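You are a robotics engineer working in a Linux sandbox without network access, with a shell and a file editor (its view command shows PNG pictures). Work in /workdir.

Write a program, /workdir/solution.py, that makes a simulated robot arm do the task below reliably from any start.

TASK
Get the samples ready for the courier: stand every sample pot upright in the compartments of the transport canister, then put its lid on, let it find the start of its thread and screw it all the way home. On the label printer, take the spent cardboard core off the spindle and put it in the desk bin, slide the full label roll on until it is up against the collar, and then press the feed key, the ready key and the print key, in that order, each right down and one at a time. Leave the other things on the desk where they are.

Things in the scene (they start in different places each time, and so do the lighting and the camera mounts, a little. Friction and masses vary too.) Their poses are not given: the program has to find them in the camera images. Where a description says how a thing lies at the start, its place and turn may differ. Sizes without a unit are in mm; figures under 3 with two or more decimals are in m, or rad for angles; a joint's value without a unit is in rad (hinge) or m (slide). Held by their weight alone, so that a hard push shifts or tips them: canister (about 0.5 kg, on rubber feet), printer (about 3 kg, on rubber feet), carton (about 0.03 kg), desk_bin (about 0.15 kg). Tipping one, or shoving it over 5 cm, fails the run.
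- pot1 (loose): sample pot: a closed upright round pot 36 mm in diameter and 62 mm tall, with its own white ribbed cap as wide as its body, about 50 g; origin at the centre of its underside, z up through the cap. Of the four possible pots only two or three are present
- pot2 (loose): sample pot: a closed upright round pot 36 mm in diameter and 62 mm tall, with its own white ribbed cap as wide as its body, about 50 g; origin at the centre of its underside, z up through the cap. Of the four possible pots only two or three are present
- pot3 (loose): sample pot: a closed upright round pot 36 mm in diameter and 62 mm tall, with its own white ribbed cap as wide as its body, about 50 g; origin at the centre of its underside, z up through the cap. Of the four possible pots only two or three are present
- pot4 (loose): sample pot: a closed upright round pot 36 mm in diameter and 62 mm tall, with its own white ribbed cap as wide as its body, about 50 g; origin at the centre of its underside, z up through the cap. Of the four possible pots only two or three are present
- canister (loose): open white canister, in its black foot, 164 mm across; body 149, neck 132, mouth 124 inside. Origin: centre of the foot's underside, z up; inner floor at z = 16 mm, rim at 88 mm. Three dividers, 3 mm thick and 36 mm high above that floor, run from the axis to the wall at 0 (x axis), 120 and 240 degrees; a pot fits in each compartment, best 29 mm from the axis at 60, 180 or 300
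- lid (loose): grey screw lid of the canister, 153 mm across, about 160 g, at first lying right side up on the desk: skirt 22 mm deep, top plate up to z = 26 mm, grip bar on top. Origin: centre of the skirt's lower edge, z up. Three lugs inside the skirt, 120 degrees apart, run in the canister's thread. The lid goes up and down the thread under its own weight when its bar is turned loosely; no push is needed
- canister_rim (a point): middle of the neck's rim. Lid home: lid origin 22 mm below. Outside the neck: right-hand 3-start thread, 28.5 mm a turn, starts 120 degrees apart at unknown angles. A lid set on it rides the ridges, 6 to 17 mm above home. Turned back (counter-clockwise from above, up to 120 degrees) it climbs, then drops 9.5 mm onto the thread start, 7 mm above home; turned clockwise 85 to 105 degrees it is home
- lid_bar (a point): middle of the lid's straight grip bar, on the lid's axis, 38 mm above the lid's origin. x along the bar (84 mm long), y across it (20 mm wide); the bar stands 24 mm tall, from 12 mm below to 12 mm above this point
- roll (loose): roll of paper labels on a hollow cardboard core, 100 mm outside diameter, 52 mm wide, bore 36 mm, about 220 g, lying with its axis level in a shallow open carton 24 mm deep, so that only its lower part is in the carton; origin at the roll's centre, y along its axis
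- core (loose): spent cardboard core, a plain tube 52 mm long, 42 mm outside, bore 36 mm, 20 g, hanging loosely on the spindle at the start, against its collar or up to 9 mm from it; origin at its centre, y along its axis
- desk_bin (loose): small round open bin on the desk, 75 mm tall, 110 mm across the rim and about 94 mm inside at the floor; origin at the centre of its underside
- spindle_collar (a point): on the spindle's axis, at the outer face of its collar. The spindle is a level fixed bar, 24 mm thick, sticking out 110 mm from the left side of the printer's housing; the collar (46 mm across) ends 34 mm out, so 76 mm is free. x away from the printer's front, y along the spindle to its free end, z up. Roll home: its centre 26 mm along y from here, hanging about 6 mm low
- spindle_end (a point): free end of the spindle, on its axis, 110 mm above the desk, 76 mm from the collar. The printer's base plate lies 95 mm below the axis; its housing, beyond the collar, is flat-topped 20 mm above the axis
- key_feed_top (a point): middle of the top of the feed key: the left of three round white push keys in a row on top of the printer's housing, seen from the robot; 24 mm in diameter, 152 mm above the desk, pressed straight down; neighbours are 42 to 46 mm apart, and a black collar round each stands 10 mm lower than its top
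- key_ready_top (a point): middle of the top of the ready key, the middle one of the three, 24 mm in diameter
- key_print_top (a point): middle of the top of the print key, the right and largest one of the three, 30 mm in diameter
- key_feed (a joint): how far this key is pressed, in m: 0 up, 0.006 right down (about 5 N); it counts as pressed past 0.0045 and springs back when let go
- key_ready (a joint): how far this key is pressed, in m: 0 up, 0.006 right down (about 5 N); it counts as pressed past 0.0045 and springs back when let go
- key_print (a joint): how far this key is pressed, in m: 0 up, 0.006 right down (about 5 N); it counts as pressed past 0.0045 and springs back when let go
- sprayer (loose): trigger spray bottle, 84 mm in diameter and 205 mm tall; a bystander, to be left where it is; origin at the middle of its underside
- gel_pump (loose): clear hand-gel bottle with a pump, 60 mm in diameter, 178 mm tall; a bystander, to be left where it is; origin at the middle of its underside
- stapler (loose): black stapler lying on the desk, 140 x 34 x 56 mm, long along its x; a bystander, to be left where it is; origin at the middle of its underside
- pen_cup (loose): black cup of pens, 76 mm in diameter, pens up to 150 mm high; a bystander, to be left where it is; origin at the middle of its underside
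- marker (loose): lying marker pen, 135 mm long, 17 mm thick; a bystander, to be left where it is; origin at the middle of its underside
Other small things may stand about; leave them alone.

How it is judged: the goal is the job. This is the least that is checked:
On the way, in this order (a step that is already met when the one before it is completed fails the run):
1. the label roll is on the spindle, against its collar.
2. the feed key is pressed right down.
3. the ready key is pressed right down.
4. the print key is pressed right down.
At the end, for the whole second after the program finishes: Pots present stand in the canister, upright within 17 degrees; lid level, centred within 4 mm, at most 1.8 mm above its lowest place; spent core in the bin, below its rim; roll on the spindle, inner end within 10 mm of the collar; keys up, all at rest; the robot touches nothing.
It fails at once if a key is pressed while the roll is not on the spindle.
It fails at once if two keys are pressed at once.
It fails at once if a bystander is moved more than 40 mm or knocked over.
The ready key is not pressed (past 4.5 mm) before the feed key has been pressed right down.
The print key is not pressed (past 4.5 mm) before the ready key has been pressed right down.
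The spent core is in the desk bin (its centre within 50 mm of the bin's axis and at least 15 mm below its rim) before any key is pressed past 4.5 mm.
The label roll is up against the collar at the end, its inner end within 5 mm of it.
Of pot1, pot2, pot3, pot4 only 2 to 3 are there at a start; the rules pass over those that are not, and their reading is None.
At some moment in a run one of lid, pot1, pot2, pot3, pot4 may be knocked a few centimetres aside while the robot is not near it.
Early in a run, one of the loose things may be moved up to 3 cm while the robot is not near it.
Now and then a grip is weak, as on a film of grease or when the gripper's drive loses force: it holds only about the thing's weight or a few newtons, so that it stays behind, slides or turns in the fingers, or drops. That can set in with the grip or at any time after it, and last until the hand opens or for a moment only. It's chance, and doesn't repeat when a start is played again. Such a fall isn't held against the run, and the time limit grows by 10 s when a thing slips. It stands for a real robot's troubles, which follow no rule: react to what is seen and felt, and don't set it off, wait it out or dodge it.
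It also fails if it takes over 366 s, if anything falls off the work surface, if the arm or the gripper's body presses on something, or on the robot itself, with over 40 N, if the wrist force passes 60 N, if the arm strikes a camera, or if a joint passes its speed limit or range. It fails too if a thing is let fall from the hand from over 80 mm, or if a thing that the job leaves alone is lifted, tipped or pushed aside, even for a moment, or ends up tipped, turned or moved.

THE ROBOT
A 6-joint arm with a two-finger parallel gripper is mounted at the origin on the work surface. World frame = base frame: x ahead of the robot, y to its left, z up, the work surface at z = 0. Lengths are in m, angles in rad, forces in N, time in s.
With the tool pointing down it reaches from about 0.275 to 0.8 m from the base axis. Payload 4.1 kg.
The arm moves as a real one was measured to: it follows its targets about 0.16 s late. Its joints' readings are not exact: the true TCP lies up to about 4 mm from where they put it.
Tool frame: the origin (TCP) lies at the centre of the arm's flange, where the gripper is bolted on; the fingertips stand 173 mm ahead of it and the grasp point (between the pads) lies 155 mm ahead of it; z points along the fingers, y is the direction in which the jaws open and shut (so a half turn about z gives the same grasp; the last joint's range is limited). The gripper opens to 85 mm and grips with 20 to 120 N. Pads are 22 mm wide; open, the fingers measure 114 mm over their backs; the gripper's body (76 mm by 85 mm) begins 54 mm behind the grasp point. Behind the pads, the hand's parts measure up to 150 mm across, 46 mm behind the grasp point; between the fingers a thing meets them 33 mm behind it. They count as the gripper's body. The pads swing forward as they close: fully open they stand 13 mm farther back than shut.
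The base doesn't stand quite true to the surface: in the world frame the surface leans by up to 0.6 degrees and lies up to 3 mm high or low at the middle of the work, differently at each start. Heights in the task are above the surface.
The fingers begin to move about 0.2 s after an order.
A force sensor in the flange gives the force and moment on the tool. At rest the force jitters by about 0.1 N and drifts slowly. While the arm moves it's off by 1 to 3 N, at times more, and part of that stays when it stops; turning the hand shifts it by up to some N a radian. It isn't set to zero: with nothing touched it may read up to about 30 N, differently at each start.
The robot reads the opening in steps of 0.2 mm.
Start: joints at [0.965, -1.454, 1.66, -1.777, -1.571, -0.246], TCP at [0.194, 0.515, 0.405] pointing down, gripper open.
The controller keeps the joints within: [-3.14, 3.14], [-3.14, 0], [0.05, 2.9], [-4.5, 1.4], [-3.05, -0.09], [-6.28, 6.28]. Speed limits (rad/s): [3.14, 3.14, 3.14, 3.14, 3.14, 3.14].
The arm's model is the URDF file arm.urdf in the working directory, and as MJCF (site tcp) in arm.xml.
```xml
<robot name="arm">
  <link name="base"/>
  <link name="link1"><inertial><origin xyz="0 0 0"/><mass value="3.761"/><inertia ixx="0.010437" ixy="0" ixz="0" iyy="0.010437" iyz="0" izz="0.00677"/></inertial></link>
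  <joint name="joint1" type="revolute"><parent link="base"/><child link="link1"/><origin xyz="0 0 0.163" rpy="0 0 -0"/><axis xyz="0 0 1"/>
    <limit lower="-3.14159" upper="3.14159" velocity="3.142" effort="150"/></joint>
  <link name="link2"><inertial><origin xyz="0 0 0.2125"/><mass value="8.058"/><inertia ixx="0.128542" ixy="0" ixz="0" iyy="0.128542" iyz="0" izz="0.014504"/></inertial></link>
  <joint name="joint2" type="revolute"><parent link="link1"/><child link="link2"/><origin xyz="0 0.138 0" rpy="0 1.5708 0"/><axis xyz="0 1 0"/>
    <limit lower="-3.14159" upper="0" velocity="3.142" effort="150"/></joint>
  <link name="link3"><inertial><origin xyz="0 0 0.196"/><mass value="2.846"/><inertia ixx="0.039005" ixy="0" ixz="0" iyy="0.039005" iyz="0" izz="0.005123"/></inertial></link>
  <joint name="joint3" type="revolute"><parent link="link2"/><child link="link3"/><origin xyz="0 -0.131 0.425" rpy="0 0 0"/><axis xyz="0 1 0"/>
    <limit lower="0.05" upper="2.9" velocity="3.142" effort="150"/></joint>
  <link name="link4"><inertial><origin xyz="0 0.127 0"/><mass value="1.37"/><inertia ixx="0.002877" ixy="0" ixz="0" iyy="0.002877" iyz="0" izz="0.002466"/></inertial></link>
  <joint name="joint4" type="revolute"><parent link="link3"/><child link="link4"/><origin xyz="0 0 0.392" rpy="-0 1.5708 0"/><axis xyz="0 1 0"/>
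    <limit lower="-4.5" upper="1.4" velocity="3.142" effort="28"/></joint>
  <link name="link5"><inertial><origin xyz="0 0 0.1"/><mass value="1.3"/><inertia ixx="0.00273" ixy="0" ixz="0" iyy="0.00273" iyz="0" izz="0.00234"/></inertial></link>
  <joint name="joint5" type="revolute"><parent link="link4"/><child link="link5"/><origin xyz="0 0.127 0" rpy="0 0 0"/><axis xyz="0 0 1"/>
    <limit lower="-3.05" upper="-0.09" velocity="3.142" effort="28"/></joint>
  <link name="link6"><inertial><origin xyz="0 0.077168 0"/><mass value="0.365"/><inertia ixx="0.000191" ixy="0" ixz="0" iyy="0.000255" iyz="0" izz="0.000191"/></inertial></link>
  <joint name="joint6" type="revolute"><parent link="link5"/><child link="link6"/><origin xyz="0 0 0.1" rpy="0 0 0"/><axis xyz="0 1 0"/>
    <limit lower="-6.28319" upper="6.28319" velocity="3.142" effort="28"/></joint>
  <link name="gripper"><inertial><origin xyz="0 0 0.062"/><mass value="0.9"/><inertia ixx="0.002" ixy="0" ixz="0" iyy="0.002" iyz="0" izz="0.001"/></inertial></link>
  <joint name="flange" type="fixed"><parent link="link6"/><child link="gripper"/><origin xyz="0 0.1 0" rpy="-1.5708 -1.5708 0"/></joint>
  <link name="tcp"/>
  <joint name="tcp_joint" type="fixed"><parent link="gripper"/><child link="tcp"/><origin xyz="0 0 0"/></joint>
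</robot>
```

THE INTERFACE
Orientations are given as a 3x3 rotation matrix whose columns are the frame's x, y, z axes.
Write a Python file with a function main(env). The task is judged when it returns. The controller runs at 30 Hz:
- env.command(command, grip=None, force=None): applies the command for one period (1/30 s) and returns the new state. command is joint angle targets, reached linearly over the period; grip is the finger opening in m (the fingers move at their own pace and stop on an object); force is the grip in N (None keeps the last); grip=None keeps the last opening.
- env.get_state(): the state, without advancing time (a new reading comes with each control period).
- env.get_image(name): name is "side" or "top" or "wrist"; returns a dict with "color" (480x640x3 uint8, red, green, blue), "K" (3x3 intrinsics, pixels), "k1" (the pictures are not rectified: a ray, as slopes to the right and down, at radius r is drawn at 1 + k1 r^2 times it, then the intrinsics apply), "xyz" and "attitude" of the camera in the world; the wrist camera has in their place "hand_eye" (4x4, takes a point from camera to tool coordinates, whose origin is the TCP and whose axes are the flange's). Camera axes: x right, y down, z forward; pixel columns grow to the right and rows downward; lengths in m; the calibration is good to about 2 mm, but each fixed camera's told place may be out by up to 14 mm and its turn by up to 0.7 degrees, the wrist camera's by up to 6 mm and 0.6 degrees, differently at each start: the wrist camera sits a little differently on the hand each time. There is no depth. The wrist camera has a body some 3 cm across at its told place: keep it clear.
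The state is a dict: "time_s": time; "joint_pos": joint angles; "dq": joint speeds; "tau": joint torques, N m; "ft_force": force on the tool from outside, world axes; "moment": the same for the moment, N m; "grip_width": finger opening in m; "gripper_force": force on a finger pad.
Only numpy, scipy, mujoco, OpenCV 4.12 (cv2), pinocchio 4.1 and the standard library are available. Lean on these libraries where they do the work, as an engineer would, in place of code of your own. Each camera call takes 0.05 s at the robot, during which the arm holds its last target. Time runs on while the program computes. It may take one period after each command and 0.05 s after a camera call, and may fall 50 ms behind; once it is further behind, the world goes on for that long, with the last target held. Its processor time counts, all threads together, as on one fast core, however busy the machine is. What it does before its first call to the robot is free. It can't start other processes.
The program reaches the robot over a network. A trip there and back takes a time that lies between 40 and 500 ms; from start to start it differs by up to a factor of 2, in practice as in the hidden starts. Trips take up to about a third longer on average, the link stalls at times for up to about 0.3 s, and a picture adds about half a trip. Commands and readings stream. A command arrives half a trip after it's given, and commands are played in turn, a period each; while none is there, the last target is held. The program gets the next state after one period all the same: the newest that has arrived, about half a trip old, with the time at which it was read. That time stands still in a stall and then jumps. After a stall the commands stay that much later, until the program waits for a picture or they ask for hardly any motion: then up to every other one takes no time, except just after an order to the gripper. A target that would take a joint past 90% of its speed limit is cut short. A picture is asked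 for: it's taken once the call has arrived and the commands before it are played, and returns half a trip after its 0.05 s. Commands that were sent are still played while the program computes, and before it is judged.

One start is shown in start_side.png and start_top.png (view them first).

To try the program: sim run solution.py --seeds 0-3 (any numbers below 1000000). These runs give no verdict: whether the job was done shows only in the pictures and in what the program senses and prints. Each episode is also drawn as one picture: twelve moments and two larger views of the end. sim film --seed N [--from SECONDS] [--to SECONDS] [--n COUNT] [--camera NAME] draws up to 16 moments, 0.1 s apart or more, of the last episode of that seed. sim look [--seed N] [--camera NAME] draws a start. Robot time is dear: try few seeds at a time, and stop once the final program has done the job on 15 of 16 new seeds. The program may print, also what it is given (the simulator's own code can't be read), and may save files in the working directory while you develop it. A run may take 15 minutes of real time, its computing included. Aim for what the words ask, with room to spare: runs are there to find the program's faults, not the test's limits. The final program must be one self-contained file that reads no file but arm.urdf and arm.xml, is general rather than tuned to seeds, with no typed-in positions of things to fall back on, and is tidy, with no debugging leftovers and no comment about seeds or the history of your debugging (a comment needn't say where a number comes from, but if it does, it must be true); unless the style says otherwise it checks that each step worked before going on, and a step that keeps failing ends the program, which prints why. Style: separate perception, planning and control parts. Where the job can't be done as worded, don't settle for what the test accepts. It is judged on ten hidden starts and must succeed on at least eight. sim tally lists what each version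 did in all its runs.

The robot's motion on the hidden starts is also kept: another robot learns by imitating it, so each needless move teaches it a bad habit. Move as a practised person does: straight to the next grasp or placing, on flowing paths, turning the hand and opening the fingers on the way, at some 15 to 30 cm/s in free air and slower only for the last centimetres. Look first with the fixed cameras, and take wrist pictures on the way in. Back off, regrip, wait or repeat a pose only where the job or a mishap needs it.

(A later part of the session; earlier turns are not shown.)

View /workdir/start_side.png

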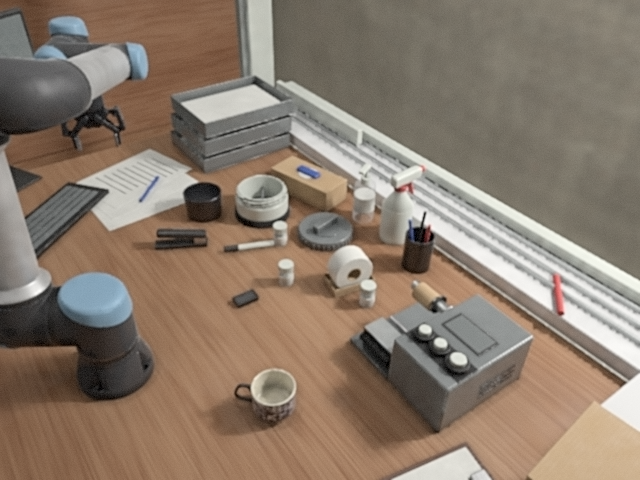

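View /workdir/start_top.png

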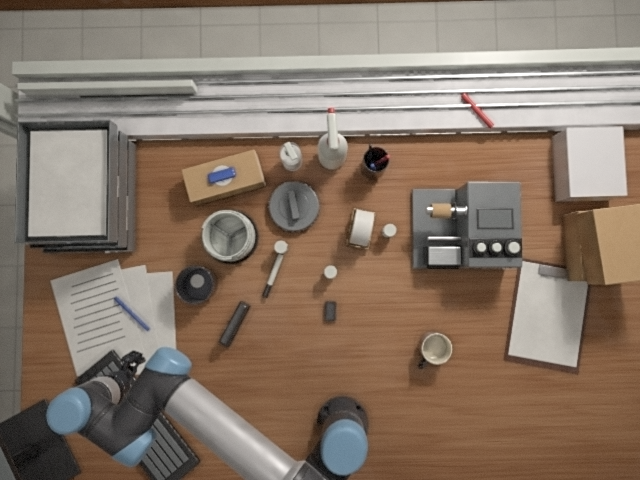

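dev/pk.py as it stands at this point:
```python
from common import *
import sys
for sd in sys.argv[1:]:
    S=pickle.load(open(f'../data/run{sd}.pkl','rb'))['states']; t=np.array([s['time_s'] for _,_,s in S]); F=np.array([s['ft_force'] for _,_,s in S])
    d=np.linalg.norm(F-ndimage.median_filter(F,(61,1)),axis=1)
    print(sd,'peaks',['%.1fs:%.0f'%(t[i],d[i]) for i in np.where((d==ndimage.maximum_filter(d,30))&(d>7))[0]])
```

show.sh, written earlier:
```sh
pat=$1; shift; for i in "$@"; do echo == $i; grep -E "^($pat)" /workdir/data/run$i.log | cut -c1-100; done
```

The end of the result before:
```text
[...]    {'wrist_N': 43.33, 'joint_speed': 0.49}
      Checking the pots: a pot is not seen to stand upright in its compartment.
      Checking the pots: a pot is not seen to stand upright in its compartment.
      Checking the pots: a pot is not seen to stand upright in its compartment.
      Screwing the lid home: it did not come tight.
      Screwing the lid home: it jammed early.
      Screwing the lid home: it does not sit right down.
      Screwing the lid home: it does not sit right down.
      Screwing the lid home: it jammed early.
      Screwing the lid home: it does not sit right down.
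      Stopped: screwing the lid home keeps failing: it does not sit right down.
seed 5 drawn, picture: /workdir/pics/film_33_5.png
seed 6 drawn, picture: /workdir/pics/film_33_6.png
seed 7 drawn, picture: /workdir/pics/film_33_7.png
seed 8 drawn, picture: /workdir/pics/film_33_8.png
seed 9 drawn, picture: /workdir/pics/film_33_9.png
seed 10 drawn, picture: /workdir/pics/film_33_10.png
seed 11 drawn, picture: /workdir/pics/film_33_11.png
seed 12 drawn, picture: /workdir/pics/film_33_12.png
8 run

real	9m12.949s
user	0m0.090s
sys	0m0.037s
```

```bash
cd /workdir/dev; sh show.sh "roll|look (1[3-9]|2)" 6 7; sh show.sh "in slot|plate|thread|stop|look|held|refine|lid" 12 | head -62; sh show.sh "roll|stop|thread" 5 8 9 10 11; python pk.py 12
```

```text
== 6
look 2 11.9667 [0.6464 0.2476 0.18   0.7679 0.    ]
roll [ 0.539  -0.0107  0.0585  1.6421] [-0.0028  0.0045  0.0032] 0.9773
look 13 52.7333 [ 0.6331 -0.1733  0.1598 -3.1385  0.    ]
roll [ 0.6335 -0.1729  0.1137  1.5794] [0.0003 0.0004 0.0001] 0.8278
roll stop -0.0004
look 14 58.1583 [ 0.6148 -0.3371  0.25   -3.1385  0.    ]
roll [ 0.634  -0.2489  0.1071  1.5784] [ 0.0006  0.0004 -0.0004] 0.2815
look 15 59.775 [ 0.6632 -0.2572  0.25   -3.1385  0.    ]
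roll [ 0.6331 -0.2565  0.1086  1.5768] [-0.0003 -0.0011  0.0011] 0.9956
roll stop -0.0013
look 16 65.025 [ 0.6149 -0.3375  0.25   -3.1385  0.    ]
roll [ 0.6339 -0.2498  0.1074  1.5749] [ 0.0005 -0.0004 -0.0002] 0.3165
look 17 66.575 [ 0.6634 -0.2581  0.25   -3.1385  0.    ]
roll [ 0.6332 -0.2573  0.1087  1.5775] [-0.0002  0.      0.0011] 0.9736
roll stop -0.0023
look 18 72.05 [ 0.6149 -0.3379  0.25   -3.1385  0.    ]
roll [ 0.6362 -0.2495  0.1043  1.5846] [ 0.0028  0.0018 -0.0033] 0.3358
look 19 73.6583 [ 0.6634 -0.2591  0.25   -3.1385  0.    ]
roll [ 0.6334 -0.2583  0.1089  1.5768] [ 0.0001 -0.001   0.0013] 0.9736
roll stop -0.0033
look 20 78.875 [ 0.6149 -0.3383  0.25   -3.1385  0.    ]
roll [ 0.6334 -0.2511  0.1082  1.5734] [0.0001 0.0002 0.0007] 0.3286
look 21 80.4833 [ 0.6634 -0.2601  0.25   -3.1385  0.    ]
roll [ 0.6333 -0.2593  0.1088  1.5775] [-0.0001 -0.0019  0.0012] 0.9559
roll stop -0.0034
look 22 85.6 [ 0.6149 -0.3383  0.25   -3.1385  0.    ]
roll [ 0.6335 -0.2512  0.1081  1.5756] [0.0001 0.0002 0.0005] 0.2878
look 23 87.1917 [ 0.6634 -0.2601  0.25   -3.1385  0.    ]
roll [ 0.6332 -0.2593  0.1088  1.5774] [-0.0002 -0.002   0.0013] 0.9604
roll stop -0.0034
look 24 92.325 [ 0.6149 -0.3383  0.25   -3.1385  0.    ]
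roll [ 0.6339 -0.2506  0.1072  1.5799] [ 0.0006  0.0008 -0.0004] 0.3022
== 7
look 2 12.9333 [0.5429 0.0472 0.18   1.4661 0.    ]
look 13 57.8917 [ 0.459   0.432   0.0665 -2.372   0.    ]
look 14 61.2333 [ 0.4852 -0.0271  0.21   -2.7925  0.    ]
roll [ 0.454  -0.0359  0.0561  1.8772] [-0.0025  0.004   0.0012] 0.9721
look 15 65.1167 [ 0.522  -0.1196  0.158  -3.1574  0.    ]
roll [ 0.5225 -0.1198  0.1101  1.5529] [ 0.0004 -0.0001 -0.0017] 0.8581
roll stop -0.0001
look 16 70.7333 [ 0.5002 -0.2797  0.25   -3.1574  0.    ]
roll [ 0.5208 -0.1947  0.1066  1.5578] [-0.      0.0009  0.001 ] 0.403
look 17 72.4417 [ 0.5505 -0.2037  0.25   -3.1574  0.    ]
roll [ 0.5204 -0.2025  0.1071  1.5561] [-0.0004 -0.0009  0.0015] 0.9641
roll stop -0.0016
look 18 78.0333 [ 0.5003 -0.2803  0.25   -3.1574  0.    ]
roll [ 0.521  -0.1967  0.1076  1.5453] [0.0002 0.0009 0.002 ] 0.4593
roll gap 0.0069
look 19 79.7833 [ 0.5507 -0.2052  0.25   -3.1574  0.    ]
roll [ 0.5206 -0.204   0.1071  1.556 ] [-0.0002 -0.0003  0.0015] 0.9552
roll stop -0.0031
look 20 85.3667 [ 0.5003 -0.2809  0.25   -3.1574  0.    ]
roll [ 0.521  -0.2071  0.1062  1.5536] [ 0.0002 -0.0055  0.0006] 0.7063
roll gap -0.0035
== 12
look 0 4.3583 [0.4327 0.096  0.18   1.5601 0.    ]
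look 1 9.075 [0.5994 0.386  0.18   2.042  0.    ]
held pot -0.0016 -0.0035 0.9429
refine [0.5811 0.4241 0.0905] [0. 0.] [0. 0. 0. 0. 0.]
look 2 13.275 [0.5058 0.145  0.18   1.117  0.    ]
look 3 17.7333 [0.5507 0.422  0.18   0.0698 0.    ]
held pot -0.0008 -0.0029 0.8714
refine [0.581  0.4247 0.0906] [-0.1197  0.3276] [ 0.0697 -0.0773  0.1526 -0.0697  0.0773 -0.1526 -0.
look 4 22.6333 [ 0.7335  0.1307  0.2517 -2.8972  0.    ]
look 5 27.7333 [ 0.5943  0.4521  0.18   -2.0246  0.    ]
held pot -0.0006 -0.0013 0.9167
refine [0.5809 0.4247 0.0905] [-0.0874  0.2954] [ 0.1178 -0.1231  0.224  -0.0514  0.1395 -0.0733 -0.
look 6 30.925 [ 0.594   0.4516  0.17   -2.0246  0.    ]
refine [0.5809 0.4246 0.0904] [-0.0917  0.2769] [ 0.1442 -0.1127  0.2526 -0.0698  0.1631 -0.0408 -0.
in slot 3.2114 [ 0.0017 -0.0019 -0.0017] 0.8738 1.0871
in slot 5.3058 [ 0.0193  0.0064 -0.0005] 0.55 0.7004
in slot 7.4002 [-0.0003 -0.0017 -0.001 ] 0.75 0.8694
look 7 31.65 [ 0.594   0.4516  0.17   -2.0246  0.    ]
refine [0.5809 0.4246 0.0904] [-0.0941  0.2674] [ 0.1576 -0.1072  0.2723 -0.0798  0.1749 -0.0191 -0.
in slot 3.2114 [ 0.0017 -0.0019 -0.0016] 0.9038 1.0886
in slot 5.3058 [ 0.0189  0.0065 -0.0002] 0.53 0.6986
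in slot 7.4002 [-0.0002 -0.0016 -0.0012] 0.7474 0.8697
look 8 32.4333 [ 0.594   0.4516  0.17   -2.0246  0.    ]
refine [0.5809 0.4246 0.0904] [-0.0943  0.263 ] [ 0.164  -0.1061  0.2818 -0.083   0.1808 -0.0087 -0.
in slot 3.2114 [ 0.0017 -0.0019 -0.0017] 0.8641 1.091
in slot 5.3058 [ 0.0193  0.0064 -0.0011] 0.55 0.7002
in slot 7.4002 [-0.0002 -0.0015 -0.0013] 0.7604 0.8667
look 9 33.0583 [ 0.594   0.4516  0.17   -2.0246  0.    ]
refine [0.5809 0.4246 0.0904] [-0.0958  0.2603] [ 0.1674 -0.1036  0.2924 -0.0872  0.1834  0.0024 -0.
in slot 3.2114 [ 0.0017 -0.0018 -0.0018] 0.8641 1.1006
in slot 5.3058 [ 0.0193  0.0064 -0.0008] 0.61 0.7044
in slot 7.4002 [-0.0002 -0.0015 -0.0013] 0.7604 0.873
look 10 36.1583 [ 0.6787  0.0064  0.1832 -2.7576  0.    ]
lid [ 0.6522 -0.0085  0.0278] 0.9619 0.8733
look 11 41.2667 [ 0.5809  0.4246  0.1562 -2.5831  0.    ]
plate: to hand [-1.0683 -0.6019  2.3479] to home [-1.0683 -0.6019 40.3479] 0.6978
look 12 43.025 [ 0.5814  0.4249  0.1335 -2.5831  0.    ]
plate: to hand [-0.9233 -0.159  -2.455 ] to home [-0.4039  0.1656 12.871 ] 0.7338
thread True 6.8823 turn 61.718 h 0.0129 implied h 0.0124 44.925
stop False 134.9771 50.725
look 13 51.825 [ 0.5809  0.4246  0.1236 -4.1501  0.    ]
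plate: to hand [-0.4647  1.0148 -7.3151] to home [-0.4647  1.0148 -1.8625] 0.8322
look 14 52.9167 [ 0.5809  0.4246  0.1236 -4.1501  0.    ]
plate: to hand [-0.366   1.0901 -7.3673] to home [-0.366   1.0901 -1.9146] 0.8298
thread True 4.6329 turn -3.7349 h -0.0019 implied h 0.0176 53.4833
stop True 22.4642 55.45
look 15 58.0417 [ 0.5809  0.4246  0.1064 -5.3233  0.    ]
plate: to hand [ 3.3949 -0.6686  7.2324] to home [ 3.3949 -0.6686 -4.5602] 0.7333
look 16 60.6 [ 0.5809  0.4246  0.1064 -5.3233  0.    ]
plate: to hand [0.5133 0.9541 5.3107] to home [ 0.5133  0.9541 -6.4819] 0.7737
thread False 0.045 turn 140.8321 h -0.0065 implied h 0.0061 64.2667
stop True 80.1116 66.9333
look 17 68.0333 [ 0.5809  0.4246  0.11   -4.8207  0.    ]
plate: to hand [6.3514 5.2555 6.2709] to home [ 6.3514  5.2555 -1.9273] 0.8156
look 18 70.6083 [ 0.5809  0.4246  0.11   -4.8207  0.    ]
plate: to hand [-0.3849  5.8771  4.6587] to home [-0.3849  5.8771 -3.5395] 0.8099
thread False 0.0526 turn 140.9057 h -0.0035 implied h 0.0061 74.175
stop True 166.2725 80.7667
look 19 81.8667 [ 0.5809  0.4246  0.1129 -5.6948  0.    ]
plate: to hand [6.2251 5.5912 4.5954] to home [ 6.2251  5.5912 -0.6604] 0.7535
look 20 82.9583 [ 0.5809  0.4246  0.1129 -5.6948  0.    ]
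== 5
thread True 8.9356 turn 120.6077 h 0.0085 implied h 0.0077 35.65
stop True 110.2866 39.8083
roll [ 0.5247 -0.006   0.0579  1.4095] [-0.0024  0.0059  0.0039] 0.9488
roll [ 0.5906 -0.112   0.1055  1.6043] [ 0.0022 -0.0011 -0.0049] 0.544
roll stop 0.0018
roll [ 0.592  -0.1934  0.1042  1.607 ] [ 0.0006 -0.0006 -0.    ] 0.9714
roll gap 0.0014
== 8
thread True 5.9749 turn 48.3402 h 0.0127 implied h 0.0135 29.9667
stop True 109.1645 34.075
roll [ 0.4891 -0.1081  0.0547  1.1875] [0.0014 0.0034 0.0012] 0.9671
roll [ 0.5201 -0.2075  0.1126  1.5661] [-0.0002  0.0012  0.0011] 0.6027
roll stop -0.0005
roll [ 0.5244 -0.2917  0.1004  1.5556] [ 0.004  -0.005  -0.0051] 0.64
roll gap 0.001
== 9
thread True 9.5502 turn 100.8412 h 0.0086 implied h 0.0093 49.5583
stop True 109.8637 53.8917
roll [ 0.4492 -0.0384  0.0564  1.4268] [-0.0024  0.0042  0.0024] 0.9674
roll [ 0.4491 -0.0376  0.0562  1.427 ] [-0.0027  0.0041  0.0023] 0.9581
roll [ 0.4745 -0.1743  0.1117  1.5312] [ 0.0004  0.0004 -0.0004] 0.6556
roll stop -0.0004
roll [ 0.4718 -0.2594  0.107   1.54  ] [ 0.0004 -0.0029  0.001 ] 0.8618
roll gap -0.0008
== 10
thread True 9.4767 turn 27.6642 h 0.0126 implied h 0.0151 50.525
stop True 109.9682 54.8083
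roll [ 0.4678 -0.146   0.0551  1.2514] [ 0.0008  0.002  -0.0003] 0.9799
roll [ 0.562  -0.2262  0.1121  1.47  ] [ 0.0005  0.0005 -0.0012] 0.6014
roll stop -0.0003
roll [ 0.5541 -0.3105  0.1055  1.4704] [-0.0002 -0.0062 -0.0018] 0.6406
roll gap -0.0002
== 11
thread True 14.923 turn 122.0605 h 0.0064 implied h 0.0076 45.625
stop True 110.4584 49.7917
roll [ 0.5177 -0.1313  0.0534  1.36  ] [-0.0017  0.0047  0.0009] 0.9856
roll [ 0.597  -0.2047  0.1093  1.5602] [ 0.0006 -0.0002 -0.0016] 0.7171
roll stop -0.0006
roll [ 0.5948 -0.2898  0.1057  1.5536] [-0.0001 -0.0013  0.0007] 0.8231
roll gap -0.0013
12 peaks ['54.7s:8', '55.9s:11', '58.6s:13', '61.2s:9', '67.5s:17', '68.5s:13', '89.3s:19', '90.5s:7', '101.8s:35']
```

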